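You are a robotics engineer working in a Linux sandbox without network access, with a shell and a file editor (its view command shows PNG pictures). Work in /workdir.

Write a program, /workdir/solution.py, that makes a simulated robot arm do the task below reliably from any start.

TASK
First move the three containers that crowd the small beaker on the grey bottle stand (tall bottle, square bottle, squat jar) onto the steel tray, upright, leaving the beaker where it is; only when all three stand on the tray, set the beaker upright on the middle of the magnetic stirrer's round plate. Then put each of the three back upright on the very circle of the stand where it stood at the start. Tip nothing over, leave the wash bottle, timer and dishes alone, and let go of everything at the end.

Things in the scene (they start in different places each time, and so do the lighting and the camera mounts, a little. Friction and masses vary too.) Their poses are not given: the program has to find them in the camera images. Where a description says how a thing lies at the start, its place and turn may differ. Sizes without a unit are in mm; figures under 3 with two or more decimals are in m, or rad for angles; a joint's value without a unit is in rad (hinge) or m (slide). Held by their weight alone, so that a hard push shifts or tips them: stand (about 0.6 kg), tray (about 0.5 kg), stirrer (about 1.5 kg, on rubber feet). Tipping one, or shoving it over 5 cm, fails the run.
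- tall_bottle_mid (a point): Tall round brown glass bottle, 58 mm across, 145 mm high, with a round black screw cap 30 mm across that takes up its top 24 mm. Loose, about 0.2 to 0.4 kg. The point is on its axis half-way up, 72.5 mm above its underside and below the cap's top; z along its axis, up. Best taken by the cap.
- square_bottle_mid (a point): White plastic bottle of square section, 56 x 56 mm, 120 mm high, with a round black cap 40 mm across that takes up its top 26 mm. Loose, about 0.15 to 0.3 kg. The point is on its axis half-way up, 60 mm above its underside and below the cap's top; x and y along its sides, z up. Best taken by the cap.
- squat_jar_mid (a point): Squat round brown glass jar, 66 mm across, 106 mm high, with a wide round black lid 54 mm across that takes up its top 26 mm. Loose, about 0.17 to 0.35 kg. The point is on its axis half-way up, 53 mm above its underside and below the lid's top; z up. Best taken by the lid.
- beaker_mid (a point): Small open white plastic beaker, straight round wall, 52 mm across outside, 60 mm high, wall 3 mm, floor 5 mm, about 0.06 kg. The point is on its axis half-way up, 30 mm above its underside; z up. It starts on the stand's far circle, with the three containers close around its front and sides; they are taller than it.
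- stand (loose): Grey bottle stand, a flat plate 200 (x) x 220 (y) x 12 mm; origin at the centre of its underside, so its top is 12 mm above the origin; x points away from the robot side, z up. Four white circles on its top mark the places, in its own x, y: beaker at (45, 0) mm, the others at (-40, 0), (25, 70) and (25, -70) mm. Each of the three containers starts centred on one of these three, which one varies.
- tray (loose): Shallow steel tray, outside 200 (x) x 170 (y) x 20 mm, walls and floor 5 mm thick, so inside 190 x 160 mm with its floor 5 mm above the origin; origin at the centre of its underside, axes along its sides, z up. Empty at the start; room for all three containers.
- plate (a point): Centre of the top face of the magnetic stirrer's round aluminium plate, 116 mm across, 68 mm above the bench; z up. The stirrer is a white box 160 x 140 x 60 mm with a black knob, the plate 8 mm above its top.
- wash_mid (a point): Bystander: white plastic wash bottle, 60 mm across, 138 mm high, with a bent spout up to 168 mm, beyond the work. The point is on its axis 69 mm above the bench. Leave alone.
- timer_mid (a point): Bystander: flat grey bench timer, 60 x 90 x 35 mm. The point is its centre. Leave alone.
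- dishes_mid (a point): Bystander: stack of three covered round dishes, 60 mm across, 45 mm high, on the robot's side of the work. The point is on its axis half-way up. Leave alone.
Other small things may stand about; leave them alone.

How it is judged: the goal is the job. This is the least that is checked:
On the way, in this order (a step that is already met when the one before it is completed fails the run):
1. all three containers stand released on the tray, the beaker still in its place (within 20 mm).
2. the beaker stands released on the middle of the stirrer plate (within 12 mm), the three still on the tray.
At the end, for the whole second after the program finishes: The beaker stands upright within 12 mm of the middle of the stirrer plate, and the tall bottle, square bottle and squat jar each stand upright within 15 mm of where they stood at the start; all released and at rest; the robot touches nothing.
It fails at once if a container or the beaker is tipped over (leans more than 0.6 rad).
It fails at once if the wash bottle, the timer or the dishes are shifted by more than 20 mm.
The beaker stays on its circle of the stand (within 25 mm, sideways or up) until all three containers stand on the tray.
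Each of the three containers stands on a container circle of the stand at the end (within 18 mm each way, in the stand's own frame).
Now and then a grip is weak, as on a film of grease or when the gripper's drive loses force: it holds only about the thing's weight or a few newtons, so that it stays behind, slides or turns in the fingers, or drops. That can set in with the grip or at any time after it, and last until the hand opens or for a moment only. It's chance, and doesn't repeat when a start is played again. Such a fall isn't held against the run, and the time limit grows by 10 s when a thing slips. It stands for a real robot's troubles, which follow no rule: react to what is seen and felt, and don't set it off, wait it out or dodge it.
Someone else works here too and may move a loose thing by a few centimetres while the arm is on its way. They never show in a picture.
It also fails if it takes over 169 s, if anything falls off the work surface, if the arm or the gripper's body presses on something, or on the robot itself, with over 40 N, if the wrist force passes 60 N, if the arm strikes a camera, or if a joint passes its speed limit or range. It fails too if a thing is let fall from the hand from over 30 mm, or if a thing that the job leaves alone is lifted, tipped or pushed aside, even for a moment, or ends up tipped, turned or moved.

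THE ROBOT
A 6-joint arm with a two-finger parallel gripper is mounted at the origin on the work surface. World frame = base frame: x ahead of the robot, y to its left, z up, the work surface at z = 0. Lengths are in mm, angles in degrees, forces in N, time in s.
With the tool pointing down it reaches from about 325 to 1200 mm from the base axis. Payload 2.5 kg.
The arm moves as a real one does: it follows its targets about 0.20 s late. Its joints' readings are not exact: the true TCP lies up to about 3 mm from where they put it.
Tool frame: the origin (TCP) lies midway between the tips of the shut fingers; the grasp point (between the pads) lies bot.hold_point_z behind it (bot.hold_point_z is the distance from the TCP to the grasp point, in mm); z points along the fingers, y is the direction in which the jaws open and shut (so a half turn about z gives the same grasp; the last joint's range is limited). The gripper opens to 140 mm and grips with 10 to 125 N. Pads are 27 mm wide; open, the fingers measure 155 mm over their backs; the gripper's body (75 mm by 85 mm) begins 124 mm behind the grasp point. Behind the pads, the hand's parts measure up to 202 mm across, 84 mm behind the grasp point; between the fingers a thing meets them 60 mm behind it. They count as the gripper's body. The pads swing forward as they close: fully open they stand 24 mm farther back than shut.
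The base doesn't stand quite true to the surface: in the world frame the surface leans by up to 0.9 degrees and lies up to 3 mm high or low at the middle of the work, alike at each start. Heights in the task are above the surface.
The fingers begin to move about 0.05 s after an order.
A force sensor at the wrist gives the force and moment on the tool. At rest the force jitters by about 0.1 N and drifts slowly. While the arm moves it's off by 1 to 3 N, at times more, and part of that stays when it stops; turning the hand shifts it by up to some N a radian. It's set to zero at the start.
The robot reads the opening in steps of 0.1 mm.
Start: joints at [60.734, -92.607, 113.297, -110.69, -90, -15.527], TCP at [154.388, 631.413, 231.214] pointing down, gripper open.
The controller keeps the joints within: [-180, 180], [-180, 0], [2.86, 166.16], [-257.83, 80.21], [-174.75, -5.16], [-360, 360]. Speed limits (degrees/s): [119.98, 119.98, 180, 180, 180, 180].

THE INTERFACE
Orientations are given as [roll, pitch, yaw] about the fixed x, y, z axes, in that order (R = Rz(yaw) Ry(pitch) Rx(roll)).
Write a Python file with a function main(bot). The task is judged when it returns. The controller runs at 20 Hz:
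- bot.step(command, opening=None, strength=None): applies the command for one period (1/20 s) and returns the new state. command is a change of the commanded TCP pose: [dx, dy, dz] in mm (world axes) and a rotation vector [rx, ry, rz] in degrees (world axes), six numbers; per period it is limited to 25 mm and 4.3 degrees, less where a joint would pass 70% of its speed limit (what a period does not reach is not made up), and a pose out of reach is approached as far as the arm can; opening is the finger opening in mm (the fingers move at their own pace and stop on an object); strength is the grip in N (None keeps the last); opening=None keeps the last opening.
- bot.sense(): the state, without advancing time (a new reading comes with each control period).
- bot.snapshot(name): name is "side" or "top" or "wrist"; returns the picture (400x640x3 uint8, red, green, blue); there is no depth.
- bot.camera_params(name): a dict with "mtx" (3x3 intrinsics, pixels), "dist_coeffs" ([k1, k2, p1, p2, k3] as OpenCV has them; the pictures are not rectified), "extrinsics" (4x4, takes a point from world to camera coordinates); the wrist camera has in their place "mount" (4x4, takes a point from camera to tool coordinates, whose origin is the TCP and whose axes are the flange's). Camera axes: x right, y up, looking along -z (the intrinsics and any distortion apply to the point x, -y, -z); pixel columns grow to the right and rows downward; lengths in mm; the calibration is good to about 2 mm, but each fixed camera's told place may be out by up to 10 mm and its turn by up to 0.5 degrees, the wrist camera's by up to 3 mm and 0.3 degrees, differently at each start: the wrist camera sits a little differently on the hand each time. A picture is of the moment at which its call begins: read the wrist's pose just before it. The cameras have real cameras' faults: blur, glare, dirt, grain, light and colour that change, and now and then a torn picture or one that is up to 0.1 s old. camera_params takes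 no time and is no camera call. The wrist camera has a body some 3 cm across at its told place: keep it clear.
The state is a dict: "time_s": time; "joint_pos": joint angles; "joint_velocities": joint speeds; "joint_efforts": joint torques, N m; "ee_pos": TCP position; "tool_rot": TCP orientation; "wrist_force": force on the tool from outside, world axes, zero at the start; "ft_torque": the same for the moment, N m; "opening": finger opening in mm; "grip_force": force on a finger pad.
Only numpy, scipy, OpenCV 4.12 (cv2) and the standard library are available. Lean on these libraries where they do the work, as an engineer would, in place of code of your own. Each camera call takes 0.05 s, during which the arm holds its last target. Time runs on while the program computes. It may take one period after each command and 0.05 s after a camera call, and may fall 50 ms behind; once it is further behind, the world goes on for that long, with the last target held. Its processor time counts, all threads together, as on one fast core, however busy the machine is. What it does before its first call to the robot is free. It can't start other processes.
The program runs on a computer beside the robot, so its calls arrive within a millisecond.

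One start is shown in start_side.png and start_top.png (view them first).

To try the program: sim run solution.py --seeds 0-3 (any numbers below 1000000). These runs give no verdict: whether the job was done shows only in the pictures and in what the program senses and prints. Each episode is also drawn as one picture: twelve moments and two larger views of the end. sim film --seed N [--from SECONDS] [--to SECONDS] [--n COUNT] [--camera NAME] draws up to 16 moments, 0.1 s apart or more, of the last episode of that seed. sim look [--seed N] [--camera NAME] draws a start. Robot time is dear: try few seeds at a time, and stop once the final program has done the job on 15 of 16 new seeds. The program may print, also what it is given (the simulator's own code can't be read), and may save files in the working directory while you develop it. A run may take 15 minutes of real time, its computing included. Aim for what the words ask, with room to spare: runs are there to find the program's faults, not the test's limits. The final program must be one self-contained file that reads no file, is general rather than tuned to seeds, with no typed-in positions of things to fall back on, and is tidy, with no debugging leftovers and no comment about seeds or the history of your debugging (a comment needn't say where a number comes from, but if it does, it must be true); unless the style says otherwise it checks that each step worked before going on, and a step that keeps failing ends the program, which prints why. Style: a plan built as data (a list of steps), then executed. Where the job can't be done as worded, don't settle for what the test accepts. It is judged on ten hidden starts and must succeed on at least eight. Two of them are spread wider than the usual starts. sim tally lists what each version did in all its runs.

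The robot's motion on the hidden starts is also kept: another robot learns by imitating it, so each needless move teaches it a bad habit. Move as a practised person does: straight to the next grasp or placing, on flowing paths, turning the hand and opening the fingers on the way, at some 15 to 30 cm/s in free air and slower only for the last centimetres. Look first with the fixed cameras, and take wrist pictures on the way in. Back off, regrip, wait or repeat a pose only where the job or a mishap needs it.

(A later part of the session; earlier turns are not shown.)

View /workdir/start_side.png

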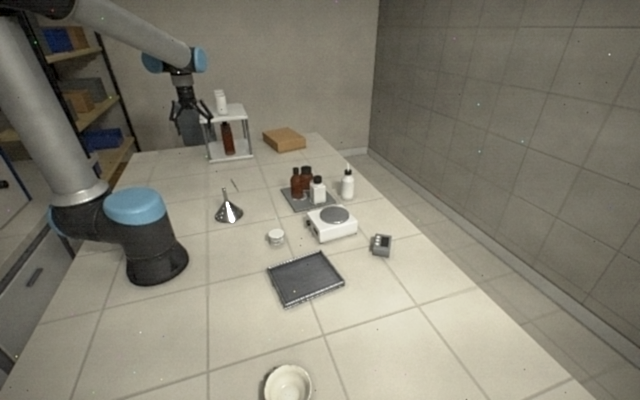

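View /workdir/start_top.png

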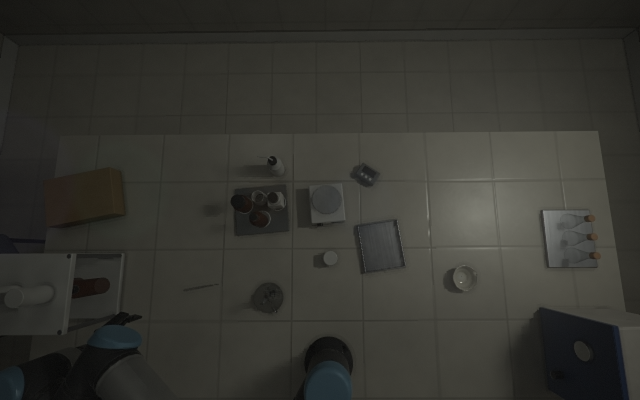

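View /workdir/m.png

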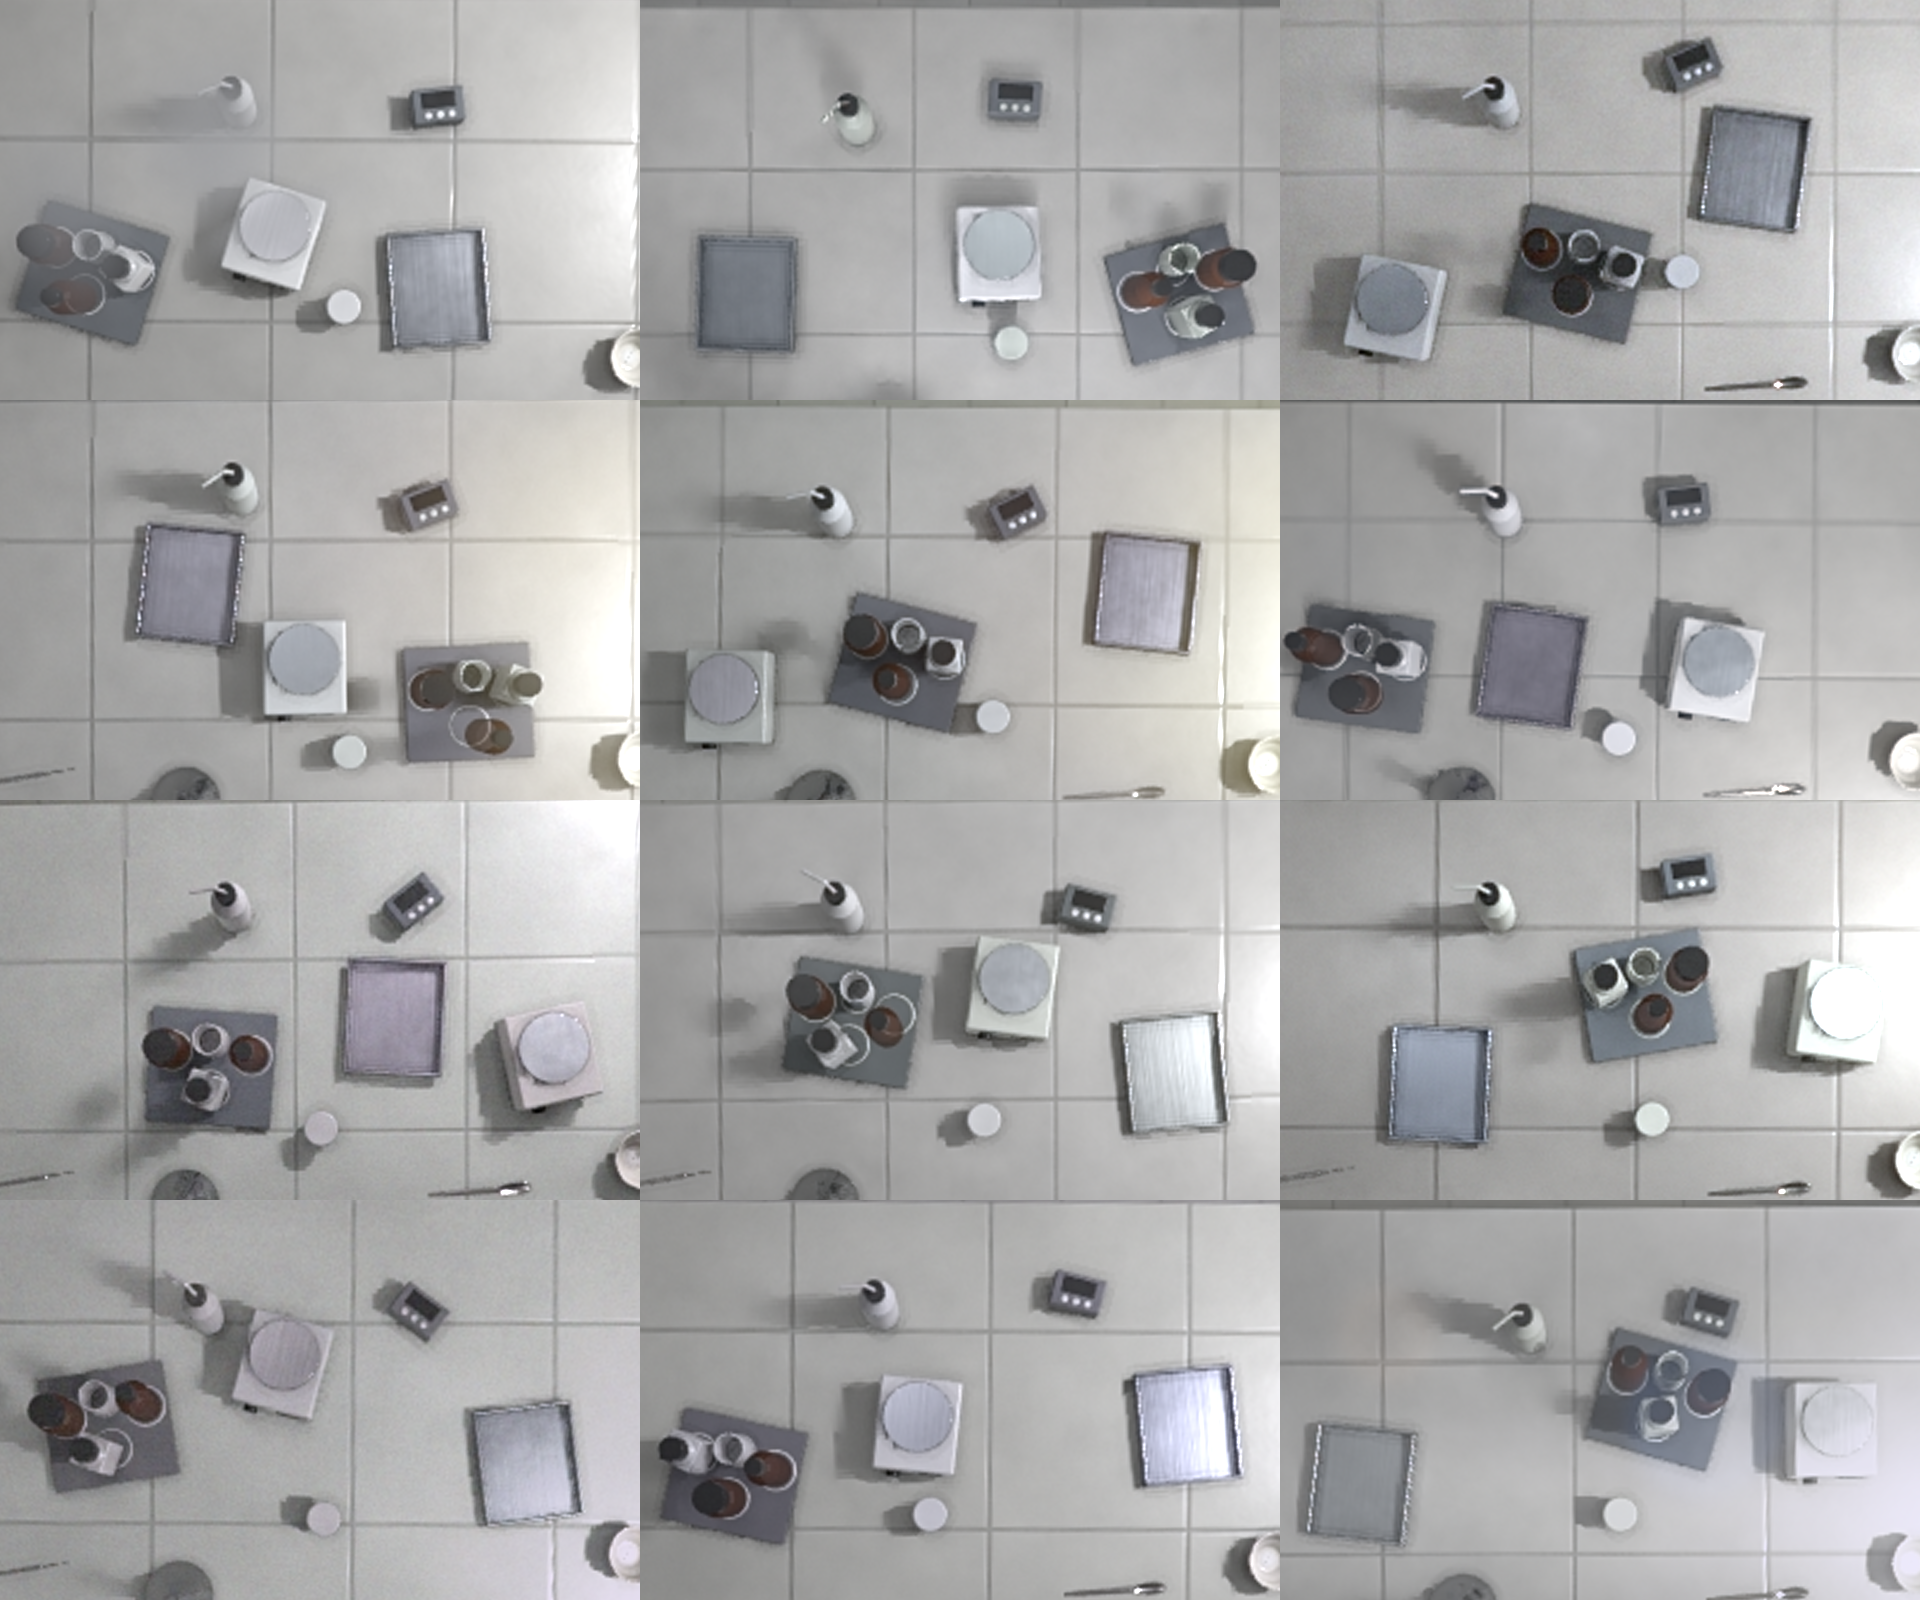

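```bash
cd /workdir; sim look --seed 3 --camera top; sim look --seed 7 --camera top; ls pics; python3 - <<'E'
import pickle,cv2,numpy as np
rows=[]
for i,(u,v),(a,b) in ((3,(395,248),(300,275)),(7,(288,215),(308,190)),(9,(242,225),(290,175))):
    D=pickle.load(open(f'd/s{i}.pkl','rb'))
    r=[I[v-45:v+45,u-45:u+45] for I in D['top'][1]]+[D['side'][1][0][b-45:b+45,a-45:a+45]]
    rows.append(np.hstack([cv2.resize(np.clip(x*(230/np.percentile(x,97)),0,255).astype(np.uint8),None,fx=5,fy=5,interpolation=cv2.INTER_CUBIC) for x in r]))
cv2.imwrite('m.png',np.vstack(rows)[...,::-1])
E
```

View /workdir/m.png

```text
picture: /workdir/pics/look_1.png
picture: /workdir/pics/look_2.png
look_1.png
look_2.png
```

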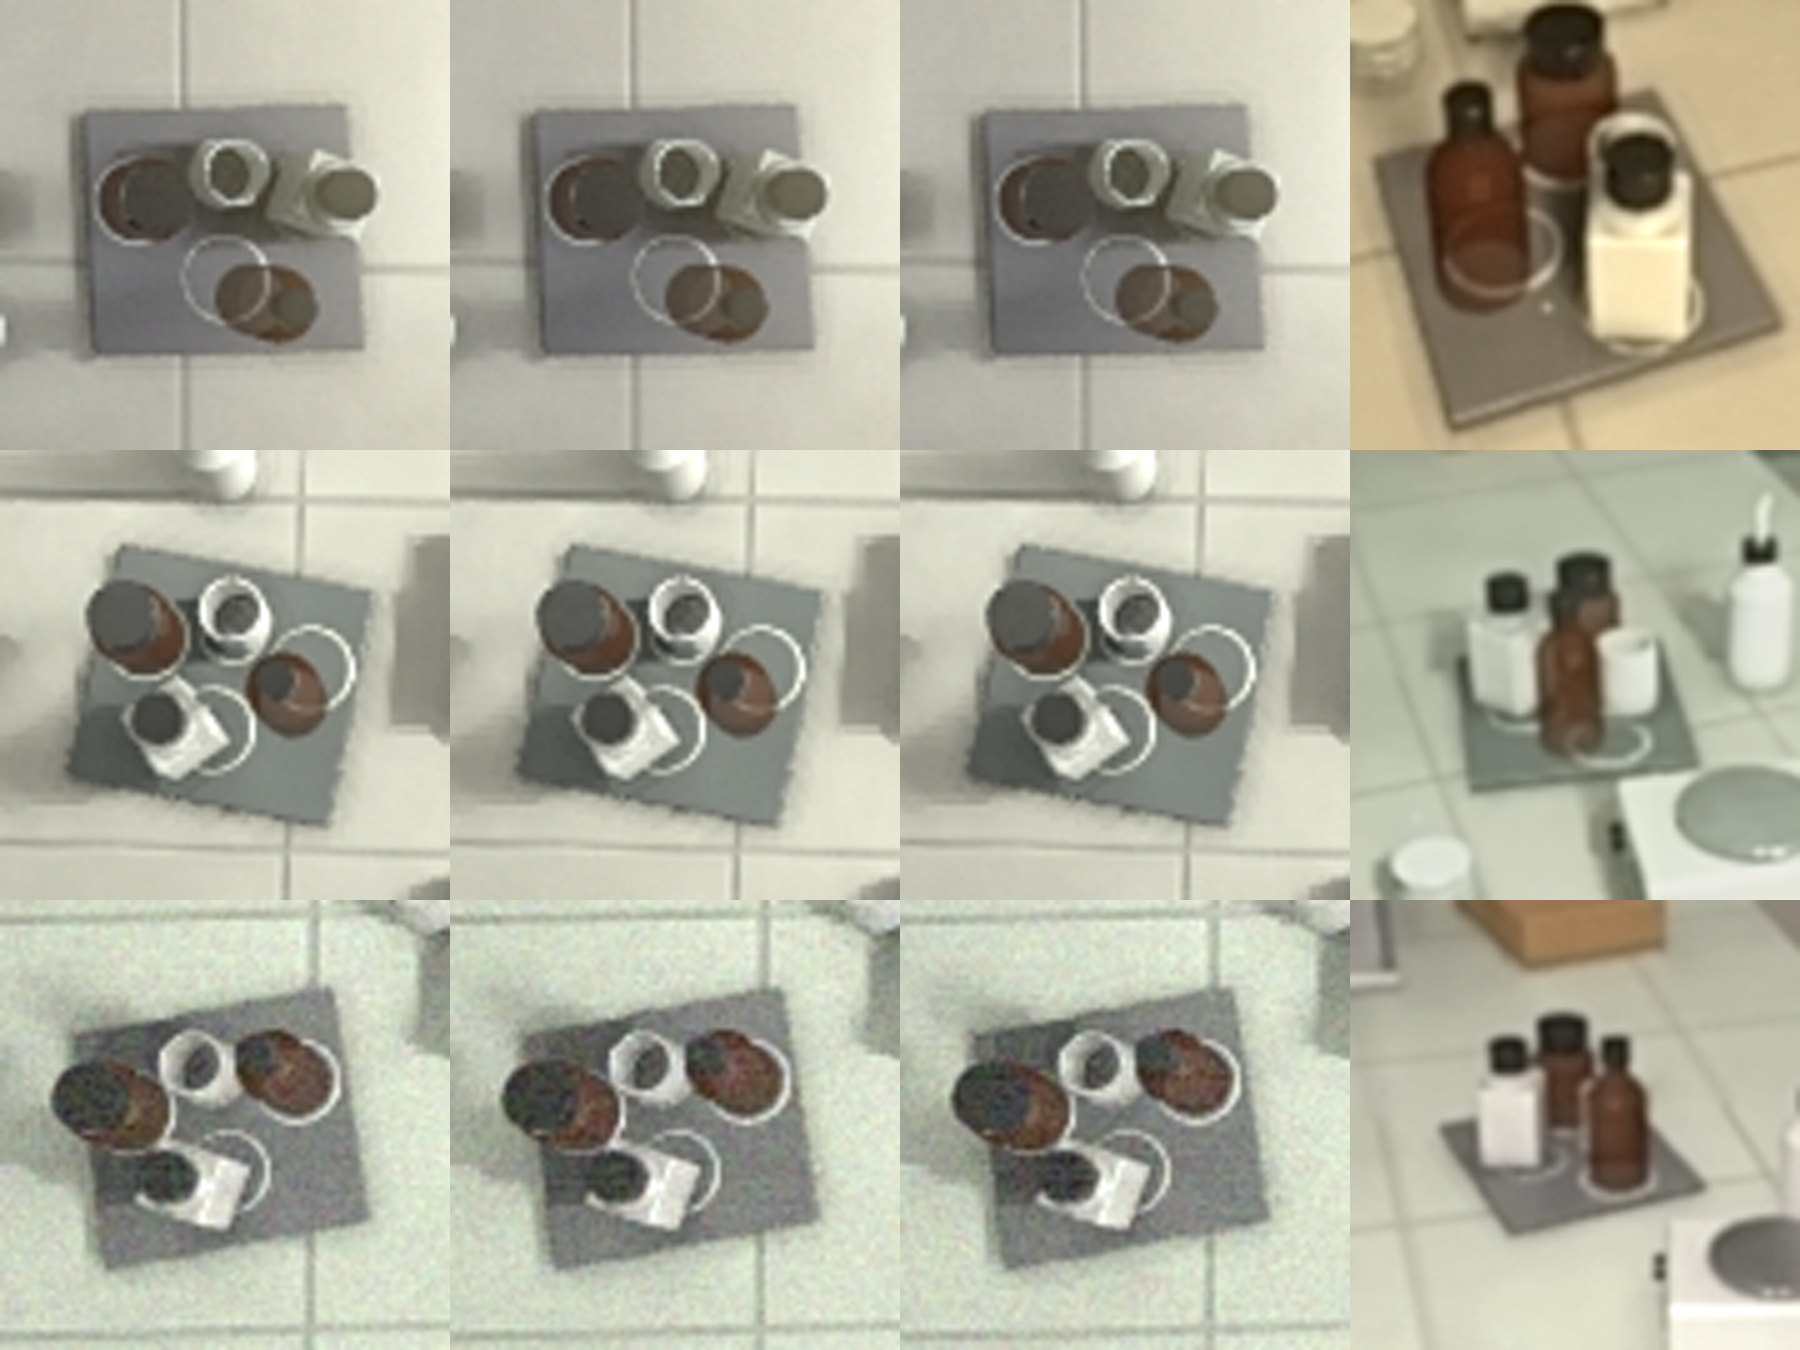

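```bash
cd /workdir; python3 - <<'E'
import cv2,numpy as np
r=[]
for f,(u,v) in (('pics/look_1.png',(395,248)),('pics/look_2.png',(288,215))):
    I=cv2.imread(f);print(I.shape);x=I[v-45:v+45,u-45:u+45]
    r.append(cv2.resize(np.clip(x*(230/np.percentile(x,97)),0,255).astype(np.uint8),None,fx=6,fy=6,interpolation=cv2.INTER_CUBIC))
cv2.imwrite('m.png',np.hstack(r))
E
```

View /workdir/m.png

```text
(400, 640, 3)
(400, 640, 3)
```

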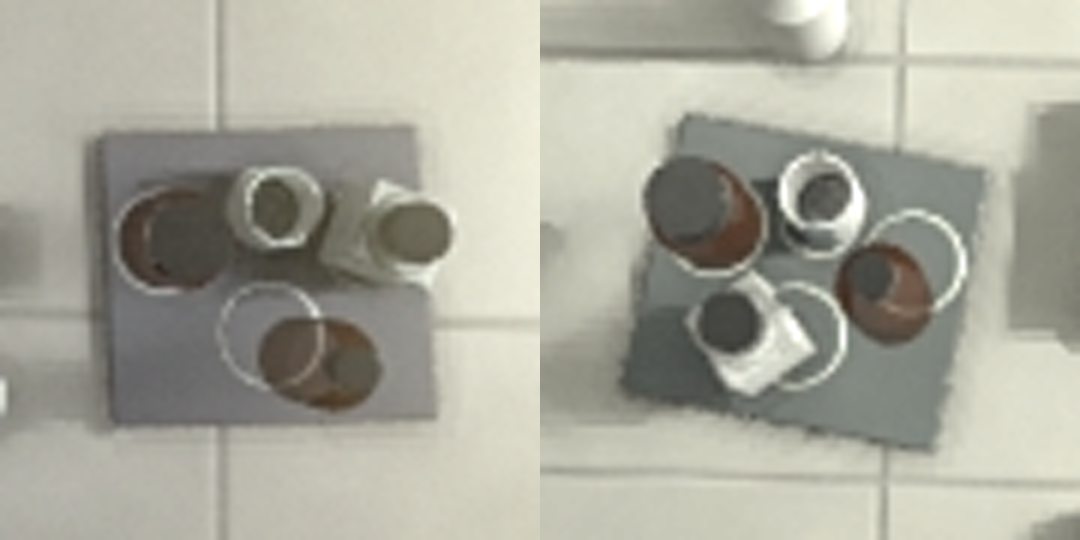

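```bash
cd /workdir; cat > co.py <<'E'
import pickle,cv2,numpy as np,time,sys
cv2.setNumThreads(1)
def proj(p,P):
    E=p['extrinsics'];c=P@E[:3,:3].T+E[:3,3];K=p['mtx']
    return np.stack([K[0,0]*c[...,0]/-c[...,2]+K[0,2],K[1,1]*c[...,1]/c[...,2]+K[1,2]],-1)
S=4.
xs=np.arange(200,1050,S);ys=np.arange(-700,700,S)
def grad(p,I,z):
    X,Y=np.meshgrid(xs,ys,indexing='ij')
    uv=proj(p,np.stack([X,Y,0*X+z],-1)).astype(np.float32)
    R=cv2.GaussianBlur(cv2.remap(np.log(I.mean(2)+6),uv[...,0],uv[...,1],cv2.INTER_LINEAR,borderMode=cv2.BORDER_REPLICATE),(0,0),0.8)
    return np.dstack([cv2.Sobel(R,-1,0,1),cv2.Sobel(R,-1,1,0)])/8
def rect(g,a,b,yaws):
    n=g/np.sqrt((g*g).sum(2,keepdims=True)+0.08**2)
    best=[]
    for yaw in yaws:
        c,s=np.cos(yaw),np.sin(yaw);R=np.array([[c,-s],[s,c]])
        tot=[]
        for nn,h,l in(((1,0),a,b),((-1,0),a,b),((0,1),b,a),((0,-1),b,a)):
            nn=np.array(nn);t=np.array([-nn[1],nn[0]]);f=np.pad((n@(R@nn)).astype(np.float32),45)
            P=np.rint((nn*h/2+np.outer(np.linspace(-.45,.45,14)*l,t))@R.T/S).astype(int)+45
            tot.append(sum(f[i:i+len(xs),j:j+len(ys)] for i,j in P)/14)
        tot=np.array(tot);best.append(tot.mean(0)*.5+tot.min(0)*.5)
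    best=np.array(best);out=[]
    for _ in range(2):
        k,i,j=np.unravel_index(best.argmax(),best.shape);out.append((xs[i],ys[j],round(np.degrees(yaws[k])),round(best[k,i,j],2)))
        best[:,max(i-25,0):i+25,max(j-25,0):j+25]=-1
    return np.array(out)
if __name__=='__main__':
  np.set_printoptions(suppress=True)
  for i in range(12):
    D=pickle.load(open(f'd/s{i}.pkl','rb'));p,I=D['top'];I=np.median(I,0).astype(np.float32)
    t=time.time()
    print(i,rect(grad(p,I,10),200,220,np.radians(np.arange(-44,45,4))).ravel(),rect(grad(p,I,15),200,170,np.radians(np.arange(-44,45,4))).ravel(),time.time()-t)
E
python3 co.py
```

```text
0 [ 472.          400.          -16.            0.38999999  444.
 -176.            4.            0.33000001] [ 444.   -196.      4.      0.38  480.    428.    -16.      0.34] 0.20075249671936035
1 [ 436.         -384.           16.            0.61000001  560.
  -96.            0.            0.30000001] [ 436.    372.      0.      0.62  432.   -356.     16.      0.34] 0.2011094093322754
2 [ 472.     36.    -16.      0.56  656.   -268.     -8.      0.37] [ 480.           80.          -12.            0.46000001  656.
 -264.           -8.            0.33000001] 0.19279932975769043
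3 [ 420.         -256.            0.            0.51999998  628.
  232.           -4.            0.34      ] [ 420.   -228.      4.      0.47  628.    236.     -4.      0.34] 0.18975234031677246
4 [ 488.          100.          -12.            0.64999998  612.
 -324.           -4.            0.33000001] [ 612.         -316.           -4.            0.47999999  496.
  144.           -8.            0.40000001] 0.18436694145202637
5 [480.         412.          -8.           0.57999998 488.
 144.          -8.           0.25999999] [488.         128.          -8.           0.55000001 484.
 440.          -8.           0.46000001] 0.16903352737426758
6 [480.         192.          -4.           0.63999999 580.
 192.           0.           0.27000001] [ 484.          216.           -4.            0.34999999  564.
 -124.           -4.            0.27000001] 0.18543243408203125
7 [560.         188.          -8.           0.58999997 668.
 320.           4.           0.31999999] [564.         220.          -8.           0.38999999 544.
  72.          -4.           0.33000001] 0.206801176071167
8 [ 608.          -72.            8.            0.38        728.
 -120.           28.            0.27000001] [ 600.          -28.           16.            0.33000001  736.
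 -132.          -24.            0.25999999] 0.17210912704467773
9 [556.         372.           8.           0.63       644.
 536.           0.           0.28999999] [540.   424.    -4.     0.37 664.    96.    -8.     0.28] 0.1585097312927246
10 [468.         396.         -12.           0.49000001 544.
 256.          -8.           0.28999999] [460.         368.         -12.           0.58999997 476.
 468.          40.           0.23999999] 0.15405821800231934
11 [ 604.         -104.          -16.            0.72000003  456.
  424.           -4.            0.34      ] [ 456.          408.           -4.            0.44        576.
 -240.            0.            0.33000001] 0.15465092658996582
```

```bash
cd /workdir; cat > probe2.py <<'E'
import numpy as np, cv2, pickle
from scipy.spatial.transform import Rotation as Rot
T={'15.49':(0,(472,400),(444,-196),(555,80)),'19.84':(3,(420,-256),(628,236),(490,25)),'15.78':(7,(560,188),(472,-365),(630,-85)),
'-14.10':(8,(608,-72),(455,280),(590,-400)),'35.91':(9,(556,372),(490,-360),(670,55)),'35.55':(11,(604,-104),(456,412),(555,-395))}
def main(bot):
    sd,st,tr,pl=T['%.2f'%bot.camera_params('top')['extrinsics'][0,3]]
    s=bot.sense();cmd=np.r_[s['ee_pos'],s['tool_rot'][2]];out=[];log=[]
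    def go(p,op=None,v=250):
        nonlocal cmd
        p=np.array(p,float);a=cmd.copy();n=int(max(np.linalg.norm((p-a)[:3])/v*1.5,abs(p[3]-a[3])/50,.5)*20)
        for k in range(1,n+8):
            u=min(k/n,1);q=a+(p-a)*u*u*(3-2*u);d=q-cmd;cmd=q
            log.append((cmd.copy(),bot.step([*d[:3],0,0,d[3]],opening=op)))
    def snap(tag):
        s=bot.sense();out.append((tag,s,bot.snapshot('wrist')))
    snap('start')
    go([*st,280,0],80);snap('stand')
    go([st[0]-40,st[1],190,0],70);snap('stand2')
    go([*tr,200,0],40);snap('tray')
    go([*pl,200,0],52);snap('plate')
    pickle.dump((bot.camera_params('wrist'),out,log),open(f'/workdir/d/w{sd}.pkl','wb'))
E
sim run probe2.py --seeds 3,7,8,9 ; python3 - <<'E'
import pickle,cv2,numpy as np
rows=[]
for i in (3,7,8,9):
    p,o,l=pickle.load(open(f'd/w{i}.pkl','rb'));print(p['mount'][:3].round(3).ravel())
    rows.append(np.hstack([x[2] for x in o[1:]]))
cv2.imwrite('m.png',np.vstack(rows)[...,::-1])
np.set_printoptions(precision=2,suppress=True,linewidth=200)
for c,s in l[:110:2]:print(round(s['time_s'],2),c,s['ee_pos'],s['tool_rot'],s['wrist_force'],s['opening'])
E
```

View /workdir/m.png

```text
seed 3: ran (13.85 s)
  peaks (forces smoothed over 0.04 s; joint_speed as a share of its limit): {'wrist_N': 1.47, 'joint_speed': 0.39}; upsets: ['tray was moved 25 mm at 9.0 s']
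seed 7: ran (12.3 s)
  peaks (forces smoothed over 0.04 s; joint_speed as a share of its limit): {'wrist_N': 1.47, 'joint_speed': 0.24}
seed 8: ran (14.85 s)
  peaks (forces smoothed over 0.04 s; joint_speed as a share of its limit): {'wrist_N': 1.47, 'joint_speed': 0.26}
seed 9: ran (13.4 s)
  peaks (forces smoothed over 0.04 s; joint_speed as a share of its limit): {'wrist_N': 1.47, 'joint_speed': 0.24}
seed 3 drawn, picture: /workdir/pics/film_17_3.png
seed 7 drawn, picture: /workdir/pics/film_17_7.png
seed 8 drawn, picture: /workdir/pics/film_17_8.png
seed 9 drawn, picture: /workdir/pics/film_17_9.png
4 run
[-1.00000e-03  9.76000e-01  2.16000e-01  7.30110e+01  1.00000e+00
  0.00000e+00  1.00000e-03 -1.30770e+01  1.00000e-03  2.16000e-01
 -9.76000e-01 -2.25422e+02]
[-1.00000e-03  9.76000e-01  2.16000e-01  7.30090e+01  1.00000e+00
  0.00000e+00  1.00000e-03 -1.30680e+01  1.00000e-03  2.16000e-01
 -9.76000e-01 -2.25425e+02]
[-1.00000e-03  9.76000e-01  2.16000e-01  7.30110e+01  1.00000e+00
  0.00000e+00  1.00000e-03 -1.30730e+01  1.00000e-03  2.16000e-01
 -9.76000e-01 -2.25423e+02]
[-1.00000e-03  9.76000e-01  2.16000e-01  7.30180e+01  1.00000e+00
  0.00000e+00  1.00000e-03 -1.30720e+01  1.00000e-03  2.16000e-01
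 -9.76000e-01 -2.25418e+02]
0.1 [154.75 631.17 231.25  76.19] [154.39 631.41 231.21] [180.     0.    76.26] [ 0.09  0.02 -0.09] 139.971
0.2 [157.6  629.32 231.6   75.65] [154.67 631.23 231.24] [-180.      0.     76.21] [-0.61  0.06 -0.38] 117.66
0.3 [163.11 625.77 232.27  74.6 ] [156.17 630.24 231.42] [-180.      0.     75.92] [-0.56  0.5  -0.16] 92.685
0.4 [171.06 620.63 233.24  73.09] [159.77 627.93 231.85] [-180.      0.     75.23] [-0.68 -0.34 -0.23] 80.031
0.5 [181.26 614.04 234.47  71.16] [165.7  624.12 232.57] [-180.      0.     74.11] [-0.65 -0.82 -0.33] 80.031
0.6 [193.48 606.15 235.96  68.84] [173.94 618.86 233.58] [-180.      0.     72.55] [-0.9   0.53  0.11] 80.031
0.7 [207.52 597.08 237.66  66.17] [184.37 612.2  234.85] [-180.      0.     70.58] [-0.81  0.21  0.05] 80.031
0.8 [223.18 586.97 239.57  63.2 ] [196.78 604.27 236.36] [-180.      0.     68.23] [-1.02  0.66 -0.2 ] 80.031
0.9 [240.24 575.95 241.64  59.96] [210.99 595.18 238.09] [-180.      0.     65.55] [-0.18  0.05  0.45] 80.031
1.0 [258.5  564.15 243.86  56.49] [226.77 585.08 240.01] [-180.      0.     62.56] [ 0.32 -0.41 -1.44] 80.031
1.1 [277.75 551.72 246.2   52.83] [243.92 574.09 242.08] [-180.      0.     59.31] [-0.56 -0.23 -0.16] 80.031
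1.2 [297.78 538.78 248.63  49.03] [262.22 562.35 244.31] [-180.     -0.     55.85] [-1.02  0.21  0.48] 80.031
1.3 [318.38 525.47 251.13  45.12] [281.48 549.99 246.64] [-180.     -0.     52.19] [-0.03  0.53 -0.57] 80.031
1.4 [339.35 511.93 253.68  41.14] [301.48 537.13 249.06] [-180.    -0.    48.4] [-0.19 -0.17 -0.85] 80.031
1.5 [360.47 498.29 256.25  37.13] [322.02 523.92 251.55] [180.   -0.   44.5] [ 0.31  0.07 -0.49] 80.031
1.6 [381.54 484.68 258.81  33.13] [342.88 510.48 254.09] [180.    -0.    40.54] [-0.25 -1.07 -0.61] 80.031
1.7 [402.35 471.24 261.33  29.17] [363.85 496.95 256.64] [-180.     -0.     36.56] [-0.41 -0.57  0.37] 80.031
1.8 [422.7  458.1  263.81  25.31] [384.74 483.46 259.18] [180.    -0.    32.59] [ 0.05 -1.26 -0.04] 80.031
1.9 [442.36 445.4  266.19  21.58] [405.34 470.14 261.69] [180.    -0.    28.67] [ 0.19 -0.34 -0.14] 80.031
2.0 [461.14 433.27 268.48  18.01] [425.43 457.13 264.13] [180.    -0.    24.85] [ 0.55 -0.95 -0.27] 80.031
2.1 [478.83 421.84 270.62  14.65] [444.82 444.56 266.5 ] [180.    -0.    21.17] [ 0.18 -0.39 -1.04] 80.031
2.2 [495.22 411.26 272.62  11.54] [463.29 432.56 268.74] [180.    -0.    17.65] [ 0.22  0.18 -0.21] 80.031
2.3 [510.09 401.65 274.42   8.72] [480.64 421.29 270.86] [180.    -0.    14.35] [-1.27 -0.68 -0.32] 80.031
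2.4 [523.25 393.15 276.02   6.22] [496.66 410.86 272.81] [180.    -0.    11.31] [ 0.77 -0.12  0.51] 80.031
2.5 [534.49 385.9  277.39   4.08] [511.14 401.41 274.56] [180.    -0.     8.55] [ 0.2  -0.68  0.07] 80.031
2.6 [543.59 380.02 278.49   2.36] [523.87 393.1  276.11] [180.    -0.     6.13] [-0.56 -0.47 -0.63] 80.031
2.7 [550.34 375.65 279.31   1.07] [534.66 386.06 277.42] [180.    -0.     4.08] [-0.16 -0.22  0.21] 80.031
2.8 [554.55 372.94 279.82   0.28] [543.28 380.41 278.45] [180.    -0.     2.44] [ 0.28 -0.71  0.24] 80.031
2.9 [556. 372. 280.   0.] [549.56 376.31 279.21] [180.    -0.     1.25] [0.44 0.36 0.35] 80.031
3.0 [556. 372. 280.   0.] [553.26 373.84 279.65] [180.    -0.     0.54] [-0.07 -0.56 -0.49] 80.031
3.1 [556. 372. 280.   0.] [554.94 372.72 279.85] [180.     0.     0.21] [-0.43 -0.22 -0.45] 80.031
3.2 [556. 372. 280.   0.] [555.61 372.27 279.94] [180.     0.     0.08] [ 0.07 -0.16 -0.57] 80.031
3.35 [555.07 372.   277.9    0.  ] [555.92 372.07 279.98] [-180.      0.      0.02] [-0.36 -0.27 -0.72] 80.031
3.45 [548.7  372.   263.57   0.  ] [555.44 372.13 278.69] [-179.99   -0.02    0.01] [-0.05 -0.33  0.33] 70.04100000000001
3.55 [538.72 372.   241.12   0.  ] [552.35 372.14 271.23] [-179.98   -0.05   -0.  ] [ 0.23 -1.06  0.57] 70.04100000000001
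3.65 [528.02 372.   217.05   0.  ] [545.76 372.22 255.92] [-179.98   -0.05   -0.  ] [-0.23  0.21  0.46] 70.04100000000001
3.75 [519.49 372.   197.84   0.  ] [536.8  372.25 235.5 ] [-179.99   -0.03   -0.  ] [-1.01 -0.79 -0.83] 70.04100000000001
3.85 [516. 372. 190.   0.] [527.69 372.18 215.26] [180.     0.02   0.  ] [-1.13 -0.9  -1.16] 70.04100000000001
3.95 [516. 372. 190.   0.] [520.98 372.03 200.9 ] [179.98   0.05   0.  ] [-1.25 -0.46 -1.74] 70.04100000000001
4.05 [516. 372. 190.   0.] [517.88 372.   194.22] [179.99   0.04   0.  ] [-0.85  0.35 -1.15] 70.04100000000001
4.15 [516. 372. 190.   0.] [516.67 371.99 191.56] [179.99   0.02   0.  ] [-0.41  0.02 -0.89] 70.04100000000001
4.3 [515.99 371.71 190.     0.  ] [516.16 372.01 190.36] [180.     0.01   0.  ] [-0.79 -0.29 -0.22] 70.04100000000001
4.4 [515.91 369.45 190.03   0.  ] [516.1  371.74 190.14] [180.   0.  -0.] [-0.93  0.22 -0.58] 47.619
4.5 [515.75 365.02 190.1    0.  ] [515.98 370.57 190.07] [-180.    0.    0.] [-0.94 -0.01 -0.25] 39.96
4.6 [515.52 358.55 190.18   0.  ] [515.87 367.7  190.08] [-180.    0.    0.] [-0.59  0.   -0.17] 39.96
4.7 [515.22 350.12 190.3    0.  ] [515.71 362.9  190.14] [-180.    0.    0.] [-0.35 -0.58 -0.51] 39.96
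4.8 [514.86 339.85 190.44   0.  ] [515.49 356.15 190.24] [-180.      0.      0.01] [-0.61 -0.01 -0.38] 39.96
4.9 [514.43 327.85 190.6    0.  ] [515.21 347.49 190.37] [-180.    0.    0.] [-0.16  0.41  0.03] 39.96
5.0 [513.95 314.22 190.79   0.  ] [514.88 337.02 190.52] [-180.    0.    0.] [-0.44 -0.24 -0.71] 39.96
5.1 [513.41 299.07 191.     0.  ] [514.49 324.82 190.7 ] [-180.    0.    0.] [-0.12  0.03 -0.07] 39.96
5.2 [512.82 282.51 191.22   0.  ] [514.07 311.01 190.91] [-180.    0.    0.] [-1.04 -0.11  0.19] 39.96
5.3 [512.19 264.64 191.47   0.  ] [513.58 295.7  191.13] [-180.    0.    0.] [ 0.16 -0.44 -1.07] 39.96
5.4 [511.51 245.57 191.73   0.  ] [513.01 278.98 191.34] [180.   0.   0.] [ 0.19 -0.41 -0.43] 39.96
5.5 [510.79 225.41 192.     0.  ] [512.45 260.98 191.62] [-180.    0.    0.] [-1.57  0.01 -0.22] 39.96
5.6 [510.04 204.25 192.29   0.  ] [511.83 241.81 191.9 ] [-180.   -0.    0.] [-0.5  -0.31 -0.01] 39.96
```

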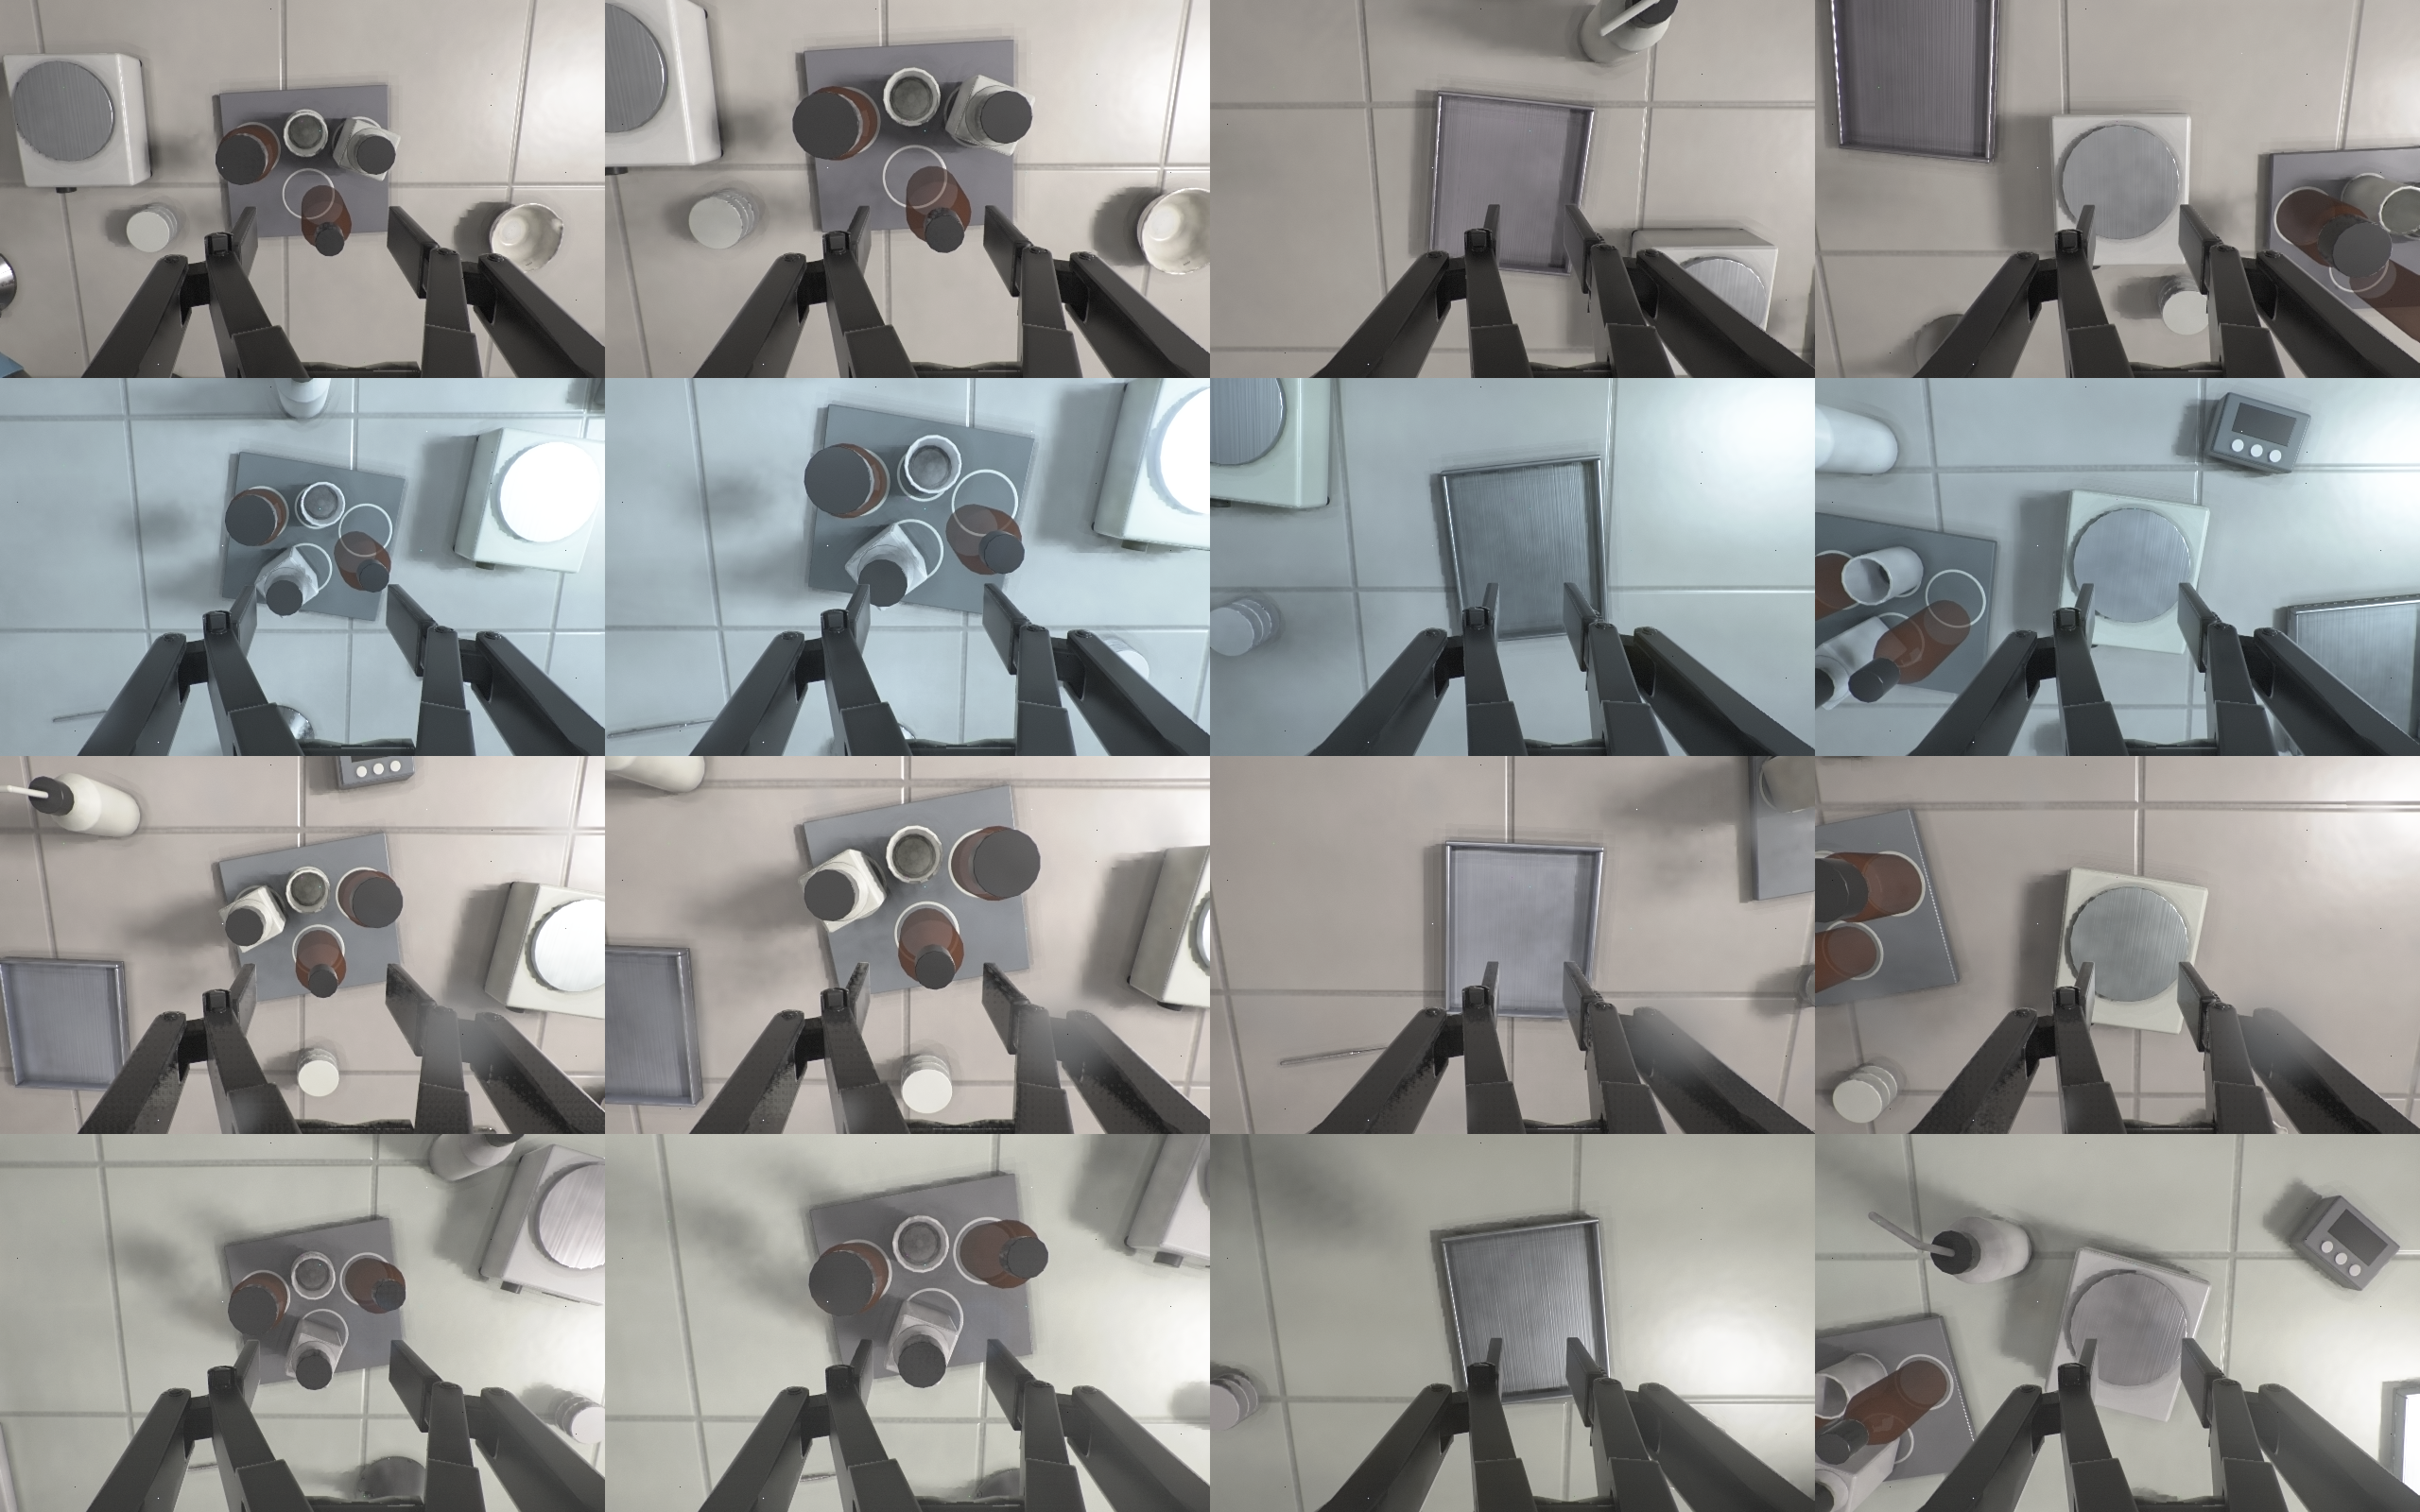

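```bash
cd /workdir; python3 - <<'E'
import pickle,cv2,numpy as np
L=lambda i,k:pickle.load(open(f'd/w{i}.pkl','rb'))[1][k][2]
z=lambda x:cv2.resize(x,None,fx=3,fy=3,interpolation=cv2.INTER_CUBIC)
cv2.imwrite('m.png',np.vstack([np.hstack([z(L(7,2)[20:280,180:480]),z(L(9,2)[20:280,180:480])]),np.hstack([z(L(7,4)[130:390,0:300]),z(L(7,3)[60:320,180:480])])])[...,::-1])
E
```

View /workdir/m.png

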